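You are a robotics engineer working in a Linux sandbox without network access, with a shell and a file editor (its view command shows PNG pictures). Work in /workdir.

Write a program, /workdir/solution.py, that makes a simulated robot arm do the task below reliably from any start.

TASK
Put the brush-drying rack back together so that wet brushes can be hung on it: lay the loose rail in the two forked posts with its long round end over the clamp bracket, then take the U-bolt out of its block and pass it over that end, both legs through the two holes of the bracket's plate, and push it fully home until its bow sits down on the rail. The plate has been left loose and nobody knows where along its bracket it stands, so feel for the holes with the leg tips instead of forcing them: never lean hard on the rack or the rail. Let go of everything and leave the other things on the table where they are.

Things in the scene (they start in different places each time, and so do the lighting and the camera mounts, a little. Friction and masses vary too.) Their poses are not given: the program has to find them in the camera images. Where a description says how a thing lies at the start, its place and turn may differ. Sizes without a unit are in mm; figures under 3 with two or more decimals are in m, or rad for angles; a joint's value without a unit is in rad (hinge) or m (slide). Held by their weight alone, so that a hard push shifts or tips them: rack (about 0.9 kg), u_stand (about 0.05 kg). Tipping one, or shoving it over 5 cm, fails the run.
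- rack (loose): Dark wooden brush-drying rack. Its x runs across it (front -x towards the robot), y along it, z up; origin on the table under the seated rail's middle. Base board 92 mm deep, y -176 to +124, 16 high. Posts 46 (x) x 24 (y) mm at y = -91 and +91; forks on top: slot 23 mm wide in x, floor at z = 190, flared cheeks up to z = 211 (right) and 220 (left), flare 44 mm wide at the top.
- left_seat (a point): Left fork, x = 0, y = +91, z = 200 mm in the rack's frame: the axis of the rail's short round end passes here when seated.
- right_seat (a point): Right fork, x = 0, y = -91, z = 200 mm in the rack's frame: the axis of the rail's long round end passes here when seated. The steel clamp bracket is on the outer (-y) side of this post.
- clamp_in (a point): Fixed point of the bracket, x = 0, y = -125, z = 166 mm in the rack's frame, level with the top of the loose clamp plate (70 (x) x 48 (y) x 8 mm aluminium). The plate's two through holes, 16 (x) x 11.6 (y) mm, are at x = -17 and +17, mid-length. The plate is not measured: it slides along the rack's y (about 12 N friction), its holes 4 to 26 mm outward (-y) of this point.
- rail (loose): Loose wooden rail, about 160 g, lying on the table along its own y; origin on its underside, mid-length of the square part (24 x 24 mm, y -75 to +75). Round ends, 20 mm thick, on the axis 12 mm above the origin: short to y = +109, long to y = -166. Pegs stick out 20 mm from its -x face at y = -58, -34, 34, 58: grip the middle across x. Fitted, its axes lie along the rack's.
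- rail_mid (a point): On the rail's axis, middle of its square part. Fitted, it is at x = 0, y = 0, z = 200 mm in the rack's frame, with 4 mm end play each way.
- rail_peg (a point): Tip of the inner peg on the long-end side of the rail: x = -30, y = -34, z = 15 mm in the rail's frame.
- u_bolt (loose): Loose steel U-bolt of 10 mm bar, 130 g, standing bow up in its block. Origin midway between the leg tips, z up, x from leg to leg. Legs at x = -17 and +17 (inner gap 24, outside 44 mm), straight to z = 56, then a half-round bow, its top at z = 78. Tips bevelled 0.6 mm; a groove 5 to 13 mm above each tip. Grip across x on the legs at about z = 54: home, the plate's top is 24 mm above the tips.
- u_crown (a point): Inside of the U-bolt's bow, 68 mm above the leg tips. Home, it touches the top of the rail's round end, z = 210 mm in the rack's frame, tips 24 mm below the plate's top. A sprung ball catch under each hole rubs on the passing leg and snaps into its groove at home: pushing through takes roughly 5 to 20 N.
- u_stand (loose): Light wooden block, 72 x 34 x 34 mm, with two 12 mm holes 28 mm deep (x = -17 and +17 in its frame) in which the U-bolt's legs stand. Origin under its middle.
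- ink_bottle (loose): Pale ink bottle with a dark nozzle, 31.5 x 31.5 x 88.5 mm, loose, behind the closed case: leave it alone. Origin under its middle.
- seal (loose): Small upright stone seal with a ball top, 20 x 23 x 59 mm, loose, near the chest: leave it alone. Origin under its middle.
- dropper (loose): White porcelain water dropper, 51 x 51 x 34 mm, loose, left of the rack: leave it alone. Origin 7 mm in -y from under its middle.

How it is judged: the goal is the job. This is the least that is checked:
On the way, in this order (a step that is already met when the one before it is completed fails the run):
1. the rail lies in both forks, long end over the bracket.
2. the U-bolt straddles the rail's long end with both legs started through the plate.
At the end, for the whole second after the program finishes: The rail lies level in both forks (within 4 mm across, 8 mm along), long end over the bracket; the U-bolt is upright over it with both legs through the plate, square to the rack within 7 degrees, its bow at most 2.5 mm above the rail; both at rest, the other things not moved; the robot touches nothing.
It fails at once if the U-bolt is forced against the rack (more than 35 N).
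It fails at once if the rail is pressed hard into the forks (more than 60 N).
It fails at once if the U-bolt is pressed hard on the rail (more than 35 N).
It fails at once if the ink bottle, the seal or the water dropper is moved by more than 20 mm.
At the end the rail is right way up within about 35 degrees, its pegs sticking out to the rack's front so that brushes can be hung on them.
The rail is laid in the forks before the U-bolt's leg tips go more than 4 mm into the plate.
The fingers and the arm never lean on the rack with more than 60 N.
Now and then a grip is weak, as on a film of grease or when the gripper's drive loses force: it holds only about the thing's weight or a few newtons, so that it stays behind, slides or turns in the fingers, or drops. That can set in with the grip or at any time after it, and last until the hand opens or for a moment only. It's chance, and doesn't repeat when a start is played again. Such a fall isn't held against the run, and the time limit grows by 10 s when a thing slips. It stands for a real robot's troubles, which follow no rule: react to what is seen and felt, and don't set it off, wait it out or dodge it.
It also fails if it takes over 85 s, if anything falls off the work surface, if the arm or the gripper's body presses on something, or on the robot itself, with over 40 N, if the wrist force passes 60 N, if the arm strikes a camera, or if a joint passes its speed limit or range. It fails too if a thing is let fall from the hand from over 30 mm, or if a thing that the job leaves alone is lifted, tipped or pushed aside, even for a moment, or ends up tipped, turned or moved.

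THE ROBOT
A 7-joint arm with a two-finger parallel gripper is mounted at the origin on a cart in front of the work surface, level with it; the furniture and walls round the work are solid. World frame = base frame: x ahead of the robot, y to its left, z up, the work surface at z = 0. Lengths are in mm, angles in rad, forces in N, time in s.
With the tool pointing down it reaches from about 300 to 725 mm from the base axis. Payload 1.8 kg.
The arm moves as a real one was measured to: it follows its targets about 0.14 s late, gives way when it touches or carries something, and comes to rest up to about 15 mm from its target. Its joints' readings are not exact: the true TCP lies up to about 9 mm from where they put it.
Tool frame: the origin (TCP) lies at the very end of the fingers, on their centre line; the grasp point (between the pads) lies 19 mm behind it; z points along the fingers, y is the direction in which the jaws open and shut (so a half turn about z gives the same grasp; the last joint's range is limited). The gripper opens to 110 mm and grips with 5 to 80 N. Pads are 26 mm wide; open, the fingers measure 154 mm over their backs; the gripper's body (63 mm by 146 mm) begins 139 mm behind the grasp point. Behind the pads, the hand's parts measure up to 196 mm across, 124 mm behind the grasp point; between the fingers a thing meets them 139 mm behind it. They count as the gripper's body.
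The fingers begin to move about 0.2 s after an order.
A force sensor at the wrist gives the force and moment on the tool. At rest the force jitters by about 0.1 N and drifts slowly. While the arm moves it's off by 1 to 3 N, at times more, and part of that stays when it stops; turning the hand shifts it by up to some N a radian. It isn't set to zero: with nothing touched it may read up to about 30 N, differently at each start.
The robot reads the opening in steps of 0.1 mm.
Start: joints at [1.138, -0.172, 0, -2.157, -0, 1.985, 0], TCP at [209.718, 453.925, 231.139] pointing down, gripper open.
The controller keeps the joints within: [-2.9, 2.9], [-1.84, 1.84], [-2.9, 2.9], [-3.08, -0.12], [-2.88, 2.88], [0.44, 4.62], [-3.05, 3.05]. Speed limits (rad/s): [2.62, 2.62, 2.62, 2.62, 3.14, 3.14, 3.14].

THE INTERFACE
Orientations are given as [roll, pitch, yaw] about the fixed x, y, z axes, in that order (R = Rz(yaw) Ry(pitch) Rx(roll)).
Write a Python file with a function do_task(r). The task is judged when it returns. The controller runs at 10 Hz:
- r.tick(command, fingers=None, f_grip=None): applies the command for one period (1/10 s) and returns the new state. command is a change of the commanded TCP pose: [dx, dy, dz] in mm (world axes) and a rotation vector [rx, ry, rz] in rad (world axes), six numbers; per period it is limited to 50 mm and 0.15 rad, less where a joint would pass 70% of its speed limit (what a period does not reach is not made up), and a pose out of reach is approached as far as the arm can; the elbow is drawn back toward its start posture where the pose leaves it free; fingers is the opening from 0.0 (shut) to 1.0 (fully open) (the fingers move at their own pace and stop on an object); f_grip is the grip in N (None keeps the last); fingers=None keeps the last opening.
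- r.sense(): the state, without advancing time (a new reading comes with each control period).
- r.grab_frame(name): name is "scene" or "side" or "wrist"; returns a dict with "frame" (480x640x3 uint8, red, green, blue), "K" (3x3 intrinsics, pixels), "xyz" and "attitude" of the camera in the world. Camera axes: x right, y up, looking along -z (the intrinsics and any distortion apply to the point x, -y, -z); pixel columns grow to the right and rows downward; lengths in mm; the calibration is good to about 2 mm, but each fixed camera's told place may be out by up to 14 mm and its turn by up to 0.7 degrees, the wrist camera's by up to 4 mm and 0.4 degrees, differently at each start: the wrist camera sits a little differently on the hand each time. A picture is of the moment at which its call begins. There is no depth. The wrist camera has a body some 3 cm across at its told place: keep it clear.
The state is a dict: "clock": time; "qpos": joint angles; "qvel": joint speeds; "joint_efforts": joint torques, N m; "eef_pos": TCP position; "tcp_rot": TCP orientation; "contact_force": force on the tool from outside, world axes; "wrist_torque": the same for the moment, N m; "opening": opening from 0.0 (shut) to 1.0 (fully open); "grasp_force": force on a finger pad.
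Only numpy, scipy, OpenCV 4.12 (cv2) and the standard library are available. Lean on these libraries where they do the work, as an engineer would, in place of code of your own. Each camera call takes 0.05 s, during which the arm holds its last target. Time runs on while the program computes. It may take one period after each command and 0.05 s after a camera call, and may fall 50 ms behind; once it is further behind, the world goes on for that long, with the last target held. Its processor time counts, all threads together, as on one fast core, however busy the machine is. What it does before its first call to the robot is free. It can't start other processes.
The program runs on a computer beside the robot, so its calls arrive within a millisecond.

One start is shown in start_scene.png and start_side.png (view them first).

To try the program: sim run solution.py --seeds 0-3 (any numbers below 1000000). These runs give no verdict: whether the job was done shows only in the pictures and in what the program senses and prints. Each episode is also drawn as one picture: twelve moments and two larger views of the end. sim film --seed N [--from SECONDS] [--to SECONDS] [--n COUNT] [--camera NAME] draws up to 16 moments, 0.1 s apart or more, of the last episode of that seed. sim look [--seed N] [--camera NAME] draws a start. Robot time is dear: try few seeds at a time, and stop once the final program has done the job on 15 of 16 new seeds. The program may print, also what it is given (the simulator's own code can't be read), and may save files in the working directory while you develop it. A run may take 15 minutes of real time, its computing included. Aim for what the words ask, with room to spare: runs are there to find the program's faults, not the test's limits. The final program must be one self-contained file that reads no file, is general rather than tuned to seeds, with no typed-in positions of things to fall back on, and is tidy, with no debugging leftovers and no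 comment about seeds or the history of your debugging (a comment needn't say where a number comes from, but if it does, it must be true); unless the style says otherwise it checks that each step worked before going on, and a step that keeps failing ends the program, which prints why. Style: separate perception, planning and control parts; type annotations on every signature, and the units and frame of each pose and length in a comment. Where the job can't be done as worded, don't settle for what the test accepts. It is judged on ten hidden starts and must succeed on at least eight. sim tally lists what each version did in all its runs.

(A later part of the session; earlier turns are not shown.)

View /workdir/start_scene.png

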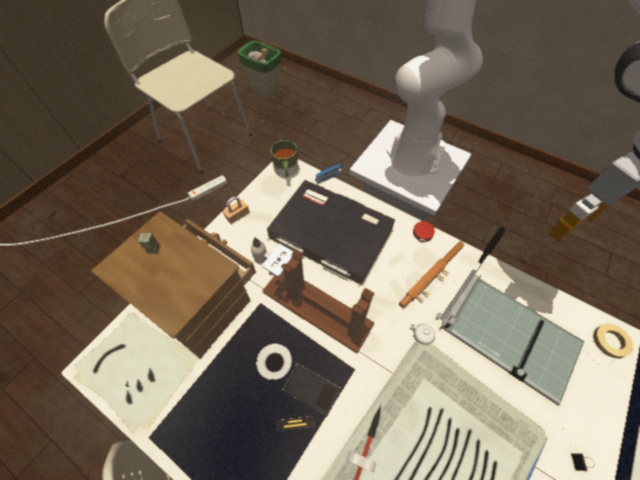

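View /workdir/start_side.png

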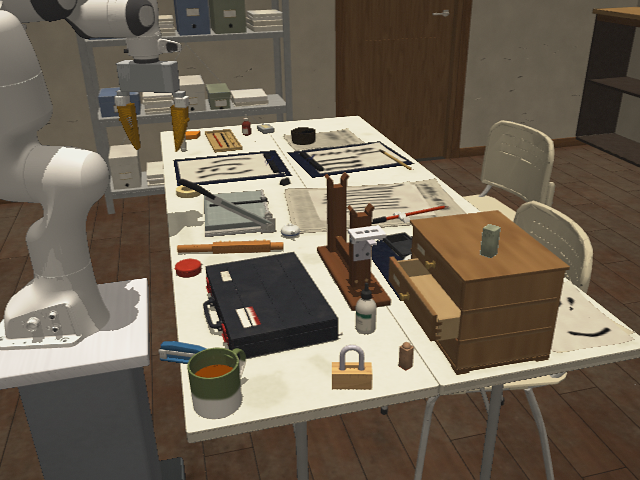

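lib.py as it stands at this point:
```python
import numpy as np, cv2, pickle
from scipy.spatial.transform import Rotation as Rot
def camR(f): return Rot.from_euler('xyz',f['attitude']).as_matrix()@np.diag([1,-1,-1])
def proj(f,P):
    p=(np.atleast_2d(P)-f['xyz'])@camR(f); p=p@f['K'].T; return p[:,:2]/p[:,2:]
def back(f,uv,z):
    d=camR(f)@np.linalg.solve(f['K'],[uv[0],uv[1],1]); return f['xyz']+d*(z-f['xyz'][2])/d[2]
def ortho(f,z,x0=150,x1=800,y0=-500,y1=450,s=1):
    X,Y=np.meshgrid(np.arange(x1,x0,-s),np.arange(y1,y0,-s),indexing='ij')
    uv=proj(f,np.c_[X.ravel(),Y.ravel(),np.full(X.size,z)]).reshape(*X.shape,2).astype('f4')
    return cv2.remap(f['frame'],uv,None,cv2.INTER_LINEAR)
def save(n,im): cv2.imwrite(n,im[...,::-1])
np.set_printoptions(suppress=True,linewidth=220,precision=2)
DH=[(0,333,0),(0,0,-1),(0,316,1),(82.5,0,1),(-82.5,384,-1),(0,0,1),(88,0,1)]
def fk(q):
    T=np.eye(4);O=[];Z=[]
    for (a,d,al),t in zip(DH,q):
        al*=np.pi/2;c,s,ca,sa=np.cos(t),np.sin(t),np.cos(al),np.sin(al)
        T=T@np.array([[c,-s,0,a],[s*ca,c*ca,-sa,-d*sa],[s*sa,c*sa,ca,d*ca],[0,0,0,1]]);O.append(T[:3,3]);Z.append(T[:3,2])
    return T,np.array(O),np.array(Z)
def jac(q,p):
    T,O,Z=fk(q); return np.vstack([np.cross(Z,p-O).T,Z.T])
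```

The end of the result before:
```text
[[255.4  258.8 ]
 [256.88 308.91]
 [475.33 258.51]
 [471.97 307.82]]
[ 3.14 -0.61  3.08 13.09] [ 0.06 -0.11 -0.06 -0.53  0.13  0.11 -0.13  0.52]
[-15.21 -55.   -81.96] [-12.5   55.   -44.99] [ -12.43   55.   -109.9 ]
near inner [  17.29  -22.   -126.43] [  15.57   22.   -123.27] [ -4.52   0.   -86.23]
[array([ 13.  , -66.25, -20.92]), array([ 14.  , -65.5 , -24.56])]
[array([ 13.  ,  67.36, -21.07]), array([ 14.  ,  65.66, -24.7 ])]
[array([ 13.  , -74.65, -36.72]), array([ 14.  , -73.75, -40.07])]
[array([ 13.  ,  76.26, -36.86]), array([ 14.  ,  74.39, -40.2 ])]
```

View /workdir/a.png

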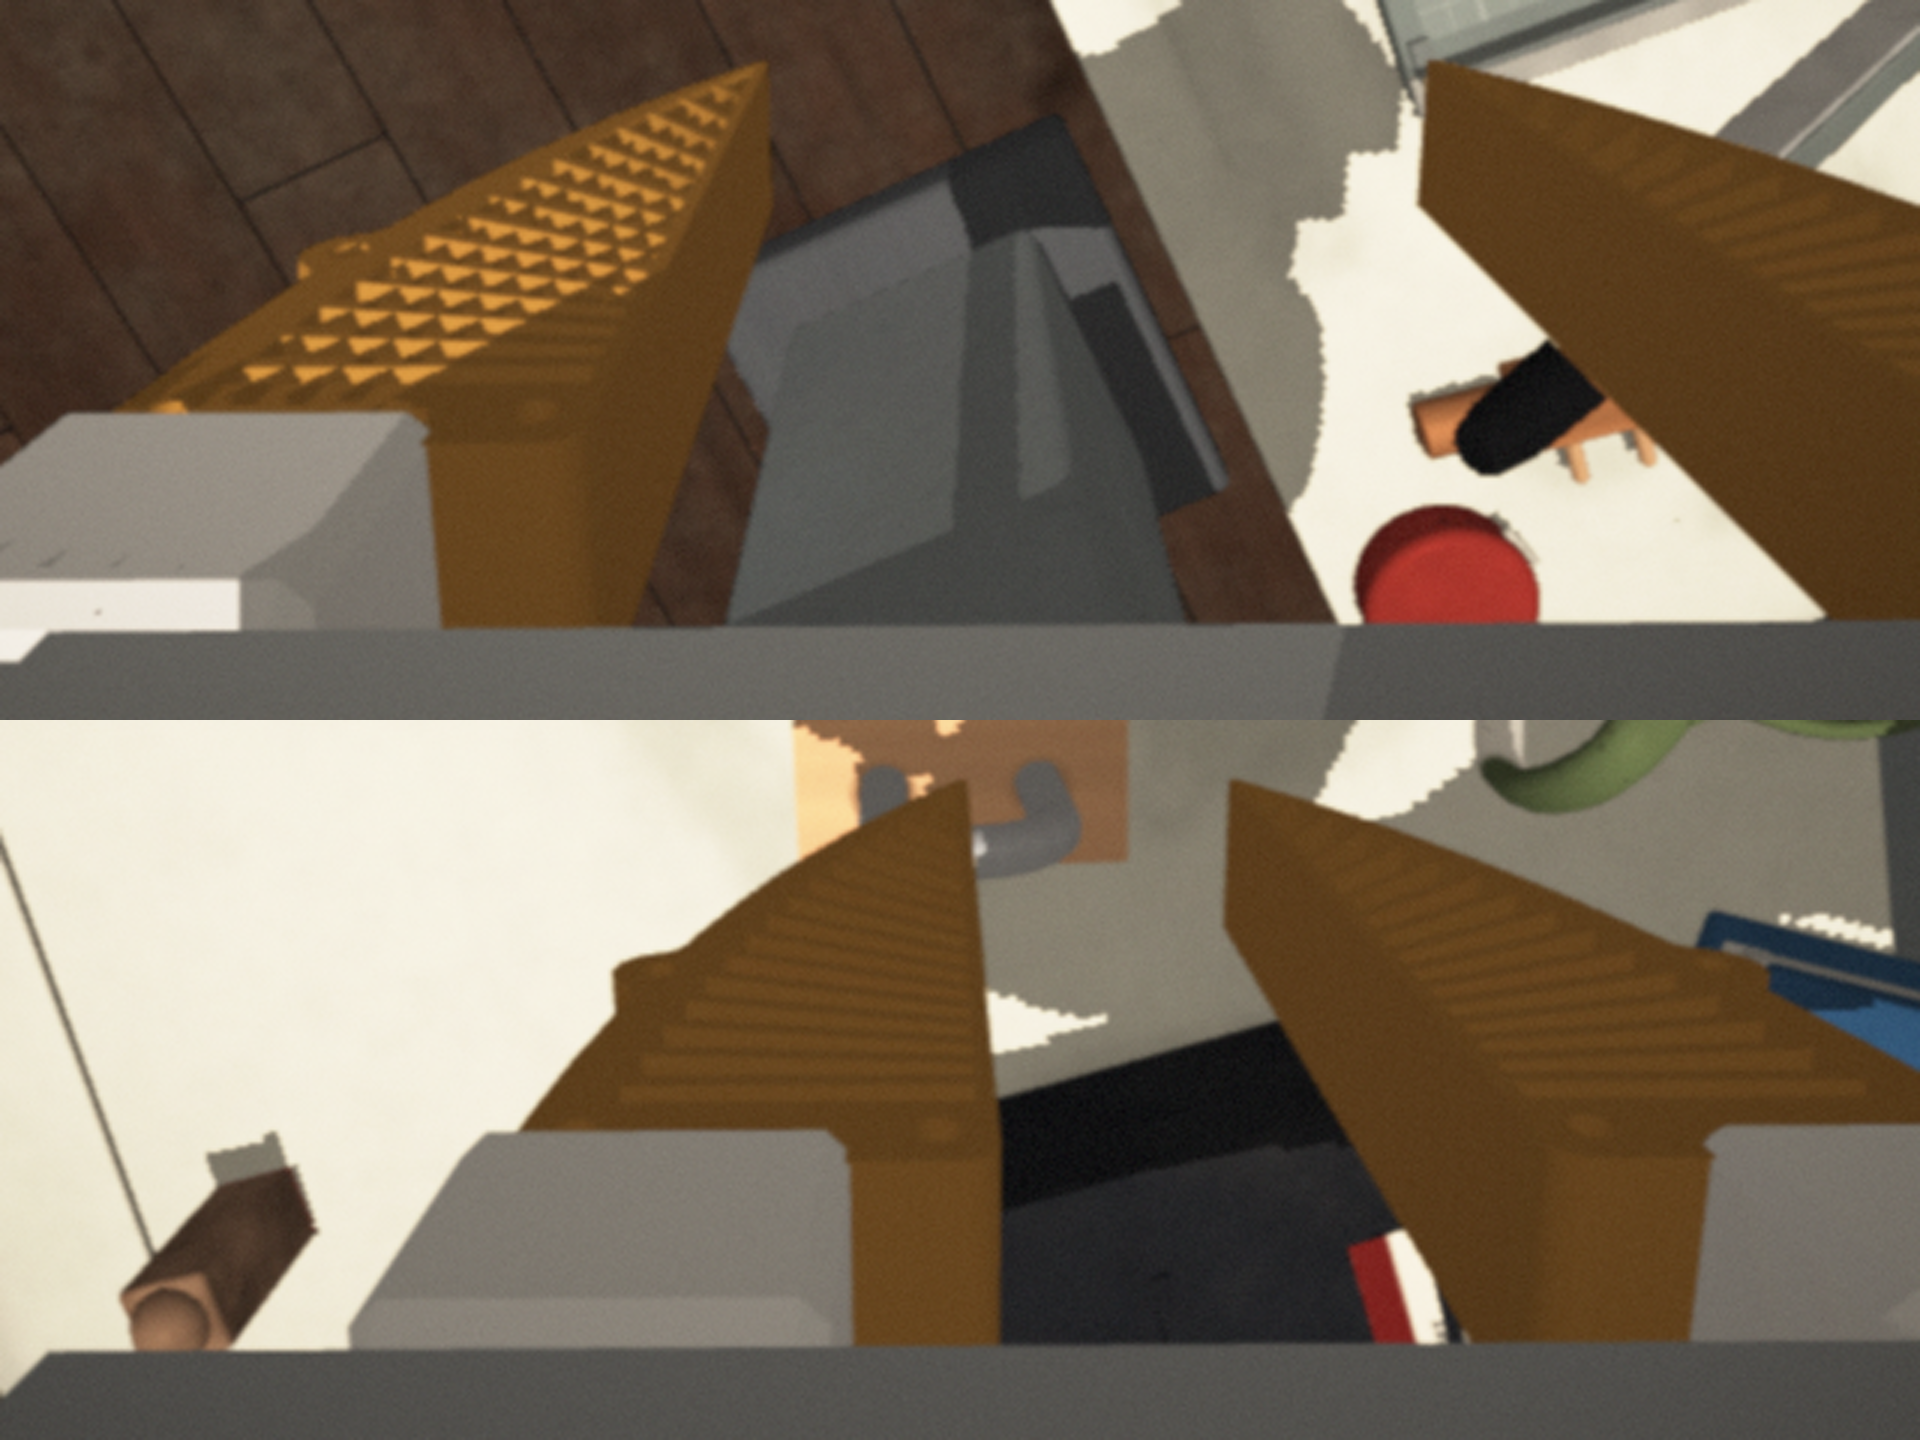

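```bash
cd /workdir; mkdir -p src; cat > src/a_geom.py <<'E'
"""Reassemble the brush-drying rack: lay the rail in the forks, then clamp it with the U-bolt.

Lengths are in mm, angles in rad, forces in N and times in s unless a comment says otherwise.
A pose is a 4x4 matrix that takes points from a thing's own frame to the frame named beside it.
"World" is the robot's base frame as the joint readings give it.

The parts, in order: geometry, perception, planning, control, and the job that ties them together.
"""
from dataclasses import dataclass
from itertools import product
from typing import Any, Callable, Optional, Sequence

import cv2
import numpy as np
from scipy.spatial.transform import Rotation

Array = np.ndarray
Vector = Sequence[float] | Array
Shape = list[Array]  # convex parts, each given by its corner points: mm, the thing's own frame

cv2.setNumThreads(1)


class StepFailed(Exception):
    """A step did not do what it should; the message says why."""


# ======================================================================================
# Geometry
# ======================================================================================

UP = np.array([0.0, 0.0, 1.0])  # unit vector, world
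FULL_OPENING = 110.0  # mm between the pads
PAD_DEPTH = 19.0  # mm from the TCP back to the grasp point, along tool z
SEAT_Z = 200.0  # mm, rack frame: axis of the seated rail
PLATE_Z = 166.0  # mm, rack frame: top of the clamp plate
HOLES_Y = (-151.0, -129.0)  # mm, rack frame: the range in which the plate's holes may stand
RAIL_WIDTH = 24.0  # mm across the rail's square part
BOLT_WIDTH = 44.0  # mm over the U-bolt's legs
BOLT_GRIP_Z = 54.0  # mm, U-bolt frame: where the pads take it
BOLT_IN_BLOCK_Z = 6.0  # mm, block frame: floor of the holes
HOME_DEPTH = 24.0  # mm from the plate's top down to the leg tips at home


def pose(xyz: Vector = (0, 0, 0), rpy: Vector = (0, 0, 0)) -> Array:
    """Pose from a position (mm) and roll, pitch, yaw (rad), both in the parent frame."""
    result = np.eye(4)
    result[:3, :3] = Rotation.from_euler("xyz", rpy).as_matrix()
    result[:3, 3] = xyz
    return result


def transform(frame: Array, points: Vector) -> Array:
    """Points (mm) given in `frame`, expressed in its parent frame."""
    return np.asarray(points) @ frame[:3, :3].T + frame[:3, 3]


def displaced(start: Array, motion: Array) -> Array:
    """`start` shifted (mm) and turned about its origin (rotation vector, rad), parent axes."""
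    result = start.copy()
    result[:3, 3] += motion[:3]
    result[:3, :3] = Rotation.from_rotvec(motion[3:]).as_matrix() @ start[:3, :3]
    return result


def motion_between(start: Array, end: Array) -> Array:
    """The shift (mm) and rotation vector (rad), parent axes, that take `start` to `end`."""
    turn = Rotation.from_matrix(end[:3, :3] @ start[:3, :3].T).as_rotvec()
    return np.concatenate([end[:3, 3] - start[:3, 3], turn])


def yaw_of(frame: Array) -> float:
    """Heading (rad) of a pose's x axis in its parent frame."""
    return float(np.arctan2(frame[1, 0], frame[0, 0]))


def wrapped(angle: float) -> float:
    """The same angle (rad) within half a turn of zero."""
    return (angle + np.pi) % (2 * np.pi) - np.pi


def box(x: Vector, y: Vector, z: Vector) -> Array:
    """Corners of a box with the given extents (mm, the thing's frame)."""
    return np.array(list(product(x, y, z)), float)


def rod(start: Vector, end: Vector, radius: float) -> Array:
    """Rim points of a cylinder between two points (mm, the thing's frame)."""
    across = np.linalg.svd(np.subtract(end, start)[None].astype(float))[2][1:]
    angles = np.linspace(0, 2 * np.pi, 20, endpoint=False)
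    rim = radius * np.column_stack([np.cos(angles), np.sin(angles)]) @ across
    return np.vstack([rim + start, rim + end])


def rack_shape() -> Shape:
    """The rack's wooden parts (mm, rack frame)."""
    parts = [box((-46, 46), (-176, 124), (0, 16)), box((-7, 7), (-79, 79), (16, 70))]
    for y, top in ((-91, 211), (91, 220)):
        faces = (y - 12, y + 12)
        parts.append(box((-23, 23), faces, (16, 190)))
        flare = ((11.5, top - 11), (22, top), (28, top - 5.5), (17.5, top - 16.5))
        for side in (-1, 1):
            parts.append(box((side * 11.5, side * 23), faces, (190, top - 11)))
            parts.append(np.array([(side * x, face, z) for x, z in flare for face in faces]))
    return parts


def rail_shape() -> Shape:
    """The rail (mm). Its frame here has the origin on the axis, in the middle of the square part."""
    pegs = [rod((-12, y, 1), (-32, y, 3), 3) for y in (-58, -34, 34, 58)]
    return [box((-12, 12), (-75, 75), (-12, 12)), rod((0, -166, 0), (0, 109, 0), 10), *pegs]


def plate_shape() -> Shape:
    """The clamp plate (mm). Its origin is on its top face, midway between the holes."""
    strips = [box((-35, 35), y, (-8, 0)) for y in ((-24, -5.8), (5.8, 24))]
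    return strips + [box(x, (-24, 24), (-8, 0)) for x in ((-35, -25), (-9, 9), (25, 35))]


def bolt_shape() -> Shape:
    """The U-bolt (mm, U-bolt frame)."""
    bow = [(17 * np.cos(a), 0, 56 + 17 * np.sin(a)) for a in np.linspace(0, np.pi, 9)]
    path = [(17, 0, 0), *bow, (-17, 0, 0)]
    return [rod(a, b, 5) for a, b in zip(path, path[1:])]


def fingertip_shape(opening: float) -> Shape:
    """The wedge-shaped ends of both fingers (mm, tool frame) at an opening (mm)."""
    profile = ((0, 0), (0, -60), (33.5, -60))
    return [np.array([(x, side * (opening / 2 + y), z) for y, z in profile for x in (-13, 13)])
            for side in (-1, 1)]


def hand_shape(opening: float) -> Shape:
    """The fingers and the gripper's body, a little oversize (mm, tool frame), at an opening (mm)."""
    profile = ((-1, 2), (2, 2), (26, -40), (46, -100), (50, -160), (-1, -160))
    fingers = [np.array([(x, side * (opening / 2 + y), z) for y, z in profile for x in (-15, 15)])
               for side in (-1, 1)]
    return fingers + [box((-33, 33), (-98, 98), (-200, -172))]


RACK = rack_shape()
RAIL = rail_shape()
PLATE = plate_shape()
BOLT = bolt_shape()
BLOCK = [box((-36, 36), (-17, 17), (0, 34))]  # mm, block frame
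BRACKET = [box((-24, 24), (-108, -103), (108, 160)),  # mm, rack frame: room that the steelwork may take up
           box((-38, 38), (-178, -103), (146, 167))]


def placed(shape: Shape, frame: Array) -> Shape:
    """A shape (mm) expressed in the parent frame of the pose `frame`."""
    return [transform(frame, part) for part in shape]


E
cat > src/b_perc.py <<'E'
# ======================================================================================
# Perception
# ======================================================================================

@dataclass
class View:
    """One picture and the camera that took it."""
    image: Array  # white-balanced RGB, float
    intrinsics: Array  # 3x3, pixels
    camera: Array  # pose in the world (mm): x right, y down, z along the line of sight
    tool: Array  # pose of the TCP in the world (mm) when the picture was taken
    hand: Shape  # the hand, which hides what is behind it: mm, world

    def project(self, points: Array) -> Array:
        """Pixels of world points (mm)."""
        rays = (points - self.camera[:3, 3]) @ self.camera[:3, :3] @ self.intrinsics.T
        return rays[..., :2] / np.maximum(rays[..., 2:], 5.0)

    def mask(self, shape: Shape) -> Array:
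        """Image that is 1 where a shape (mm, world) appears."""
        result = np.zeros(self.image.shape[:2], np.uint8)
        for part in shape:
            corners = np.round(self.project(part) * 16).astype(np.int32)
            cv2.fillConvexPoly(result, cv2.convexHull(corners), 1, shift=4)
        return result


@dataclass
class Fit:
    """Where a thing was found."""
    pose: Array  # mm, world
    support: float  # share of its visible outline that lies on edges in the pictures


Colour = Callable[[Array], Array]  # RGB values -> how much they look like a material, 0 to 1


def ramp(value: Array, zero: float, one: float) -> Array:
    """Soft threshold: 0 at `zero`, 1 at `one`."""
    return np.clip((value - zero) / (one - zero), 0, 1)


def wood(rgb: Array) -> Array:
    """Brown or orange, whether lit or shaded."""
    red, green, blue = rgb[..., 0], rgb[..., 1], rgb[..., 2]
    hue = (green - blue) / np.maximum(red - blue, 1)
    return ramp((red - blue) / (red + 10), 0.12, 0.42) * ramp(hue, 0.08, 0.2) * ramp(hue, 1.0, 0.85)


def light_wood(rgb: Array) -> Array:
    """The wood of the rail and the block, as against that of the rack and the floor."""
    return wood(rgb) * ramp(rgb[..., 0], 60, 160)


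def steel(rgb: Array) -> Array:
    """The U-bolt: colourless, and neither black nor white."""
    tint = np.abs(rgb[..., 0] - rgb[..., 2] + 0.06 * rgb[..., 1]) / (rgb[..., 1] + 10)
    return ramp(tint, 0.3, 0.04) * ramp(rgb[..., 1], 25, 55) * ramp(rgb[..., 1], 250, 170)


def aluminium(rgb: Array) -> Array:
    """The plate: colourless and bright."""
    return ramp((rgb[..., 0] - rgb[..., 2]) / (rgb[..., 0] + 10), 0.3, 0.0) * ramp(rgb[..., 2], 40, 150)


def white_balanced(frame: Array) -> Array:
    """The picture scaled so that the table, its largest bright area, is colourless."""
    pixels = frame[::8, ::8].reshape(-1, 3).astype(np.float32)
    white = np.median(pixels[pixels[:, 1] >= np.percentile(pixels[:, 1], 85)], axis=0)
    return cv2.transform(frame.astype(np.float32), np.diag(white.max() / white))


def sample(image: Array, pixels: Array) -> Array:
    """Image values at a two-dimensional grid of pixels."""
    return cv2.remap(image, pixels.astype(np.float32), None, cv2.INTER_LINEAR, borderMode=cv2.BORDER_REPLICATE)


def outline(view: View, shape: Shape, hidden: Array, spacing: float = 3.0) -> tuple[Array, Array]:
    """Points (mm, world) on the visible outline of a shape (mm, world), and outward image normals."""
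    starts, ends = [], []
    for part in shape:
        hull = cv2.convexHull(view.project(part).astype(np.float32), returnPoints=False)[:, 0]
        starts.append(part[hull])
        ends.append(part[np.roll(hull, -1)])
    start, end = np.vstack(starts), np.vstack(ends)
    along = view.project(end) - view.project(start)
    length = np.linalg.norm(along, axis=1) + 1e-9
    reach = np.cumsum(length)
    marks = np.arange(spacing / 2, reach[-1], spacing)
    edge = np.searchsorted(reach, marks)
    points = end[edge] + ((reach[edge] - marks) / length[edge])[:, None] * (start - end)[edge]
    normals = (along[:, ::-1] * (1, -1) / length[:, None])[edge]
    beside = np.round(view.project(points) + 2 * normals).astype(int)
    keep = np.all((beside > 4) & (beside < np.array(hidden.shape[::-1]) - 5), axis=1)
    keep[keep] = (view.mask(shape) | hidden)[beside[keep, 1], beside[keep, 0]] == 0
    return points[keep], normals[keep]


def find_edges(view: View, pixels: Array, normals: Array, colour: Colour, reach: float) -> tuple[Array, Array]:
    """Distance (pixels) along each normal to where a material ends, and the trust in it, 0 to 1."""
    steps = np.arange(-reach - 2.5, reach + 2.6, 0.5)
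    profile = sample(view.image, pixels[:, None] + steps[:, None] * normals[:, None])
    slope = np.linalg.norm(profile[:, 2:] - profile[:, :-2], axis=2)
    before, middle, after = slope[:, 3:-5], slope[:, 4:-4], slope[:, 5:-3]
    likeness = colour(profile)
    inside, outside = likeness[:, 1:-9], likeness[:, 9:-1]
    trust = ((middle >= before) & (middle > after)) * ramp(middle, 3, 8) * middle / (middle + 12)
    trust *= (0.05 + 0.95 * inside) * (0.2 + 0.8 * ramp(inside - outside, 0, 0.4))
    best = np.arange(len(pixels)), np.argmax(trust * np.exp(-0.7 * (steps[5:-5] / reach) ** 2), axis=1)
    curvature = np.minimum(before[best] - 2 * middle[best] + after[best], -1e-3)
    fraction = np.clip(0.25 * (before[best] - after[best]) / curvature, -0.25, 0.25)
    return steps[5:-5][best[1]] + fraction, ramp(trust[best], 0.02, 0.3)


def fit_outline(views: Sequence[View], shape: Shape, colour: Colour, guess: Array, doubt: Vector,
                cover: Sequence[Array] = (), reaches: Vector = (8, 5, 3, 2, 2)) -> Fit:
    """Refine a pose (mm, world) until the shape's outline lies on the edges in the pictures.

    `doubt` is the spread of the guess along (mm) and about (rad) its own axes; `cover` is whatever
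    else hides the thing (mm, world); `reaches` is how far each round looks for an edge (pixels).
    """
    hidden = [view.mask([*view.hand, *cover]) for view in views]
    nudges = np.array([0.1] * 3 + [1e-3] * 3)
    prior = np.diag(1 / np.square(doubt))
    change, current, support = np.zeros(6), guess, 0.0
    for reach in reaches:
        normal, gradient, on_edge = prior.copy(), -prior @ change, []
        moves = [guess @ displaced(np.eye(4), change + nudge) @ np.linalg.inv(current) for nudge in np.diag(nudges)]
        for view, mask in zip(views, hidden):
            points, normals = outline(view, placed(shape, current), mask)
            if len(points) == 0:
                continue
            pixels = view.project(points)
            gaps, trust = find_edges(view, pixels, normals, colour, reach)
            jacobian = np.column_stack([np.sum((view.project(transform(move, points)) - pixels) * normals, axis=1)
                                        for move in moves]) / nudges
            weights = trust / (1 + (gaps / (0.4 * reach)) ** 2) ** 2
            normal += jacobian.T * weights @ jacobian
            gradient += jacobian.T @ (weights * gaps)
            on_edge.extend((trust > 0.1) & (np.abs(gaps) < 1.3))
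        change += np.linalg.solve(normal, gradient)
        current = guess @ displaced(np.eye(4), change)
        support = float(np.mean(on_edge)) if len(on_edge) > 10 else 0.0
    return Fit(current, support)


def snap(view: View, shape: Shape, likeness: Array, guesses: Sequence[Array], reach: float,
         cover: Sequence[Array] = ()) -> list[Fit]:
    """Slide each guessed pose (mm, world) level by up to `reach` mm to where its outline best
    separates the material (`likeness` image) from its surroundings. Best first; `cover` moves
    with the thing (mm, its own frame)."""
    steps = np.linspace(-reach, reach, 2 * int(reach / 2.5) + 1)
    shifts = np.array([(x, y, 0.0) for x in steps for y in steps])
    fits = []
    for guess in guesses:
        points, normals = outline(view, placed(shape, guess), view.mask(view.hand + placed(cover, guess)), 4.0)
        if len(points) < 10:
            continue
        origin = guess[:3, 3]
        pixels = view.project(points) + (view.project(origin + shifts) - view.project(origin))[:, None]
        score = np.mean(sample(likeness, pixels - 1.5 * normals) - sample(likeness, pixels + 2.5 * normals), axis=1)
        fits.append(Fit(pose(shifts[np.argmax(score)]) @ guess, float(score.max())))
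    if not fits:
        raise StepFailed("a thing is out of the camera's sight")
    return sorted(fits, key=lambda fit: -fit.support)


MAP_CELL = 4.0  # mm, side of a cell of the overhead map
MAP_X, MAP_Y = np.meshgrid(np.arange(140, 860, MAP_CELL), np.arange(-620, 620, MAP_CELL))  # mm, world: the arm's reach


def overhead(view: View, likeness: Array, height: float) -> Array:
    """A likeness image redrawn as a map of the level plane at `height` (mm, world)."""
    return sample(likeness, view.project(np.dstack([MAP_X, MAP_Y, np.full_like(MAP_X, height)])))


def find_bars(chart: Array, size: Vector, height: float, count: int, turns: int = 30) -> list[Array]:
    """Poses (mm, world, at `height`) of the map's most distinct free-standing bars of `size` (x, y in mm)."""
    margin = 16.0
    half = int((np.hypot(*size) / 2 + margin) / MAP_CELL) + 1
    y, x = np.mgrid[-half:half + 1, -half:half + 1] * MAP_CELL
    yaws = np.linspace(-np.pi / 2, np.pi / 2, turns, endpoint=False)
    scores = []
    for yaw in yaws:
        beyond = np.maximum(np.abs(x * np.cos(yaw) + y * np.sin(yaw)) - size[0] / 2,
                            np.abs(y * np.cos(yaw) - x * np.sin(yaw)) - size[1] / 2)
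        body, rim = beyond <= 0, (beyond > 0) & (beyond <= margin)
        scores.append(cv2.filter2D(chart, -1, (body / body.sum() - 1.3 * rim / rim.sum()).astype(np.float32)))
    best, turn = np.max(scores, axis=0), np.argmax(scores, axis=0)
    found = []
    for _ in range(count):
        cell = np.unravel_index(np.argmax(best), best.shape)
        found.append(pose((MAP_X[cell], MAP_Y[cell], height), (0, 0, yaws[turn[cell]])))
        best[np.hypot(MAP_X - MAP_X[cell], MAP_Y - MAP_Y[cell]) < 0.6 * max(size)] = -np.inf
    return found


def turned(guesses: Sequence[Array], yaws: Vector) -> list[Array]:
    """Each pose (mm, world) turned about the vertical through its origin by each angle (rad)."""
    return [displaced(guess, np.array([0, 0, 0, 0, 0, yaw])) for guess in guesses for yaw in yaws]


def required(fit: Fit, least: float, name: str) -> Array:
    """The fitted pose (mm, world), if the pictures support it well enough."""
    if fit.support < least:
        raise StepFailed(f"the {name} was not seen clearly (support {fit.support:.2f})")
    return fit.pose


def spot_rack(scene: View) -> Array:
    """Rough pose of the rack (mm, world) from the overhead camera."""
    likeness = wood(scene.image)
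    boards = find_bars(overhead(scene, likeness, 16), (96, 300), 0, 3)
    guesses = [board @ pose((0, 26, 0)) for board in turned(boards, (-0.1, -0.05, 0, 0.05, 0.1))]
    return required(snap(scene, RACK, likeness, guesses, 25, BRACKET)[0], 0.2, "rack")


def spot_rail(scene: View) -> Array:
    """Rough pose of the loose rail (mm, world) from the overhead camera."""
    likeness = light_wood(scene.image)
    bars = find_bars(overhead(scene, likeness, 12), (28, 275), 12, 3)
    yaws = [flip + turn for flip in (0, np.pi) for turn in (-0.04, 0, 0.04)]
    guesses = [bar @ pose((0, 28.5, 0)) for bar in turned(bars, yaws)]
    return required(snap(scene, RAIL, likeness, guesses, 15)[0], 0.2, "rail")


def spot_block(fixed: Sequence[View]) -> Array:
    """Rough pose of the U-bolt's block (mm, world): a block-sized patch that both fixed cameras see."""
    likenesses = [light_wood(view.image) for view in fixed]
    charts = [cv2.dilate(overhead(view, likeness, 22), np.ones((3, 3))) for view, likeness in zip(fixed, likenesses)]
    fits = []
    for patch in find_bars(np.sqrt(charts[0] * charts[1]), (80, 56), 0, 4, turns=6):
        guesses = turned([patch], np.linspace(0, np.pi, 12, endpoint=False))
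        seen = [snap(view, BLOCK, likeness, guesses, 22)[0] for view, likeness in zip(fixed, likenesses)]
        clearest = max(seen, key=lambda fit: fit.support)
        fits.append(Fit(clearest.pose, float(np.mean([fit.support for fit in seen]))))
    return required(max(fits, key=lambda fit: fit.support), 0.2, "U-bolt's block")


E
cat > dev.py <<'E'
from lib import Rot,save,pickle
exec(open('src/a_geom.py').read()+open('src/b_perc.py').read())
import glob,os,time
def mk(f,s,corr=np.eye(4)):
    tool=pose(s['eef_pos'],s['tcp_rot'])
    return View(white_balanced(f['frame']),f['K'],pose(f['xyz'],f['attitude'])@pose(rpy=(np.pi,0,0))@corr,tool,placed(hand_shape(s['opening']*110),tool))
def draw(v,items,k=2,c=None,wh=None):
    im=cv2.resize(np.clip(v.image,0,255).astype('u1'),None,fx=k,fy=k,interpolation=cv2.INTER_CUBIC)
    for i,(sh,T) in enumerate(items):
        P,n=outline(v,placed(sh,T),v.mask(v.hand),2)
        for p in v.project(P): cv2.circle(im,tuple(np.round((p+.5)*k-.5).astype(int)),1 if k>2 else 0,[(0,255,0),(0,128,255),(255,0,255),(255,0,0)][i%4],-1)
    if c is not None:
        u=v.project(np.array(c))*k; im=cv2.getRectSubPix(im,wh,(float(round(u[0]))+.5,float(round(u[1]))+.5))
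    return im
def pp(T): return np.r_[T[:3,3],Rotation.from_matrix(T[:3,:3]).as_euler('xyz',degrees=True)].round(2)
def grid(im,n):
    im=im+[im[0]*0]*(-len(im)%n); return np.vstack([np.hstack(im[i:i+n]) for i in range(0,len(im),n)])
E
cat > t1.py <<'E'
from dev import *
ims=[]
rq=required
import dev
def r2(f,l,n): print('  ',n,round(f.support,2),end='');return f.pose
dev.required=r2
for f in sorted(glob.glob('d/st_*'),key=os.path.getmtime):
    o=pickle.load(open(f,'rb'));t=time.process_time();a,b=mk(o['scene'],o['s']),mk(o['side'],o['s'])
    R,L,B=spot_rack(a),spot_rail(a),spot_block([a,b]);print(pp(R)[[0,1,5]],pp(L)[[0,1,5]],pp(B)[[0,1,5]],round(time.process_time()-t,2))
    ims.append(draw(a,[(RACK,R),(RAIL,L),(BLOCK,B)],3,[450,0,50],(900,640)))
save('a.png',cv2.resize(grid(ims,4),None,fx=.55,fy=.55,interpolation=cv2.INTER_AREA))
E
OPENBLAS_NUM_THREADS=1 python3 t1.py
```

View /workdir/a.png

```text
   rack 0.6   rail 0.85   U-bolt's block 0.65[604.  66.   0.] [357.91 210.31  80.29] [ 428.  -313.5  165. ] 0.29
   rack 0.65   rail 0.87   U-bolt's block 0.73[603.09  34.93  12.  ] [419.  205.5 -90. ] [ 429.25 -368.25    0.  ] 0.31
   rack 0.63   rail 0.83   U-bolt's block 0.7[612.2   56.97   2.86] [ 428.05  207.38 -116.29] [ 478.75 -253.5     0.  ] 0.32
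   rack 0.65   rail 0.72   U-bolt's block 0.54[636.22 101.86  -6.  ] [ 404.68  197.75 -120.  ] [ 577.25 -351.      0.  ] 0.32
   rack 0.67   rail 0.68   U-bolt's block 0.66[648. 126.   0.] [399.41 212.73  57.71] [ 544.   -300.75  -15.  ] 0.31
   rack 0.67   rail 0.82   U-bolt's block 0.57[618.72 100.36  -6.  ] [342.45 248.62  63.71] [ 506.75 -360.     15.  ] 0.3
   rack 0.59   rail 0.78   U-bolt's block 0.69[605.72  88.86  -6.  ] [379.39 196.81  72.  ] [ 486.75 -288.    165.  ] 0.31
   rack 0.65   rail 0.86   U-bolt's block 0.75[600.2   67.47   2.86] [414.84 214.98 -84.  ] [ 494.75 -274.25  -15.  ] 0.3
   rack 0.62   rail 0.81   U-bolt's block 0.71[653.51 101.69  -8.86] [473.61 174.31 -72.  ] [ 417.25 -364.25  -15.  ] 0.3
   rack 0.62   rail 0.79   U-bolt's block 0.59[610.72  41.86  -6.  ] [ 368.98  197.46 -111.71] [ 476. -320.  -30.] 0.31
   rack 0.75   rail 0.87   U-bolt's block 0.8[618.92  83.46  -3.14] [390.98 194.64 -87.71] [ 421.  -385.5    0. ] 0.28
   rack 0.56   rail 0.84   U-bolt's block 0.63[639.01  95.19  -8.86] [392.48 210.86 -92.29] [ 453.25 -295.75    0.  ] 0.29
   rack 0.74   rail 0.86   U-bolt's block 0.7[594.87  75.17   9.14] [ 385.62  210.46 -104.29] [ 481.25 -358.75    0.  ] 0.28
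   rack 0.56   rail 0.84   U-bolt's block 0.42[630.72  64.86  -6.  ] [394.84 202.52 -96.  ] [ 501.   -277.25 -165.  ] 0.27
   rack 0.44   rail 0.83   U-bolt's block 0.52[593.49  -5.81   8.86] [426.3  212.11  81.71] [ 493.25 -348.5  -165.  ] 0.28
   rack 0.62   rail 0.86   U-bolt's block 0.46[620.41 131.43 -12.  ] [393.5 204.  -90. ] [ 598.75 -319.     30.  ] 0.29
```

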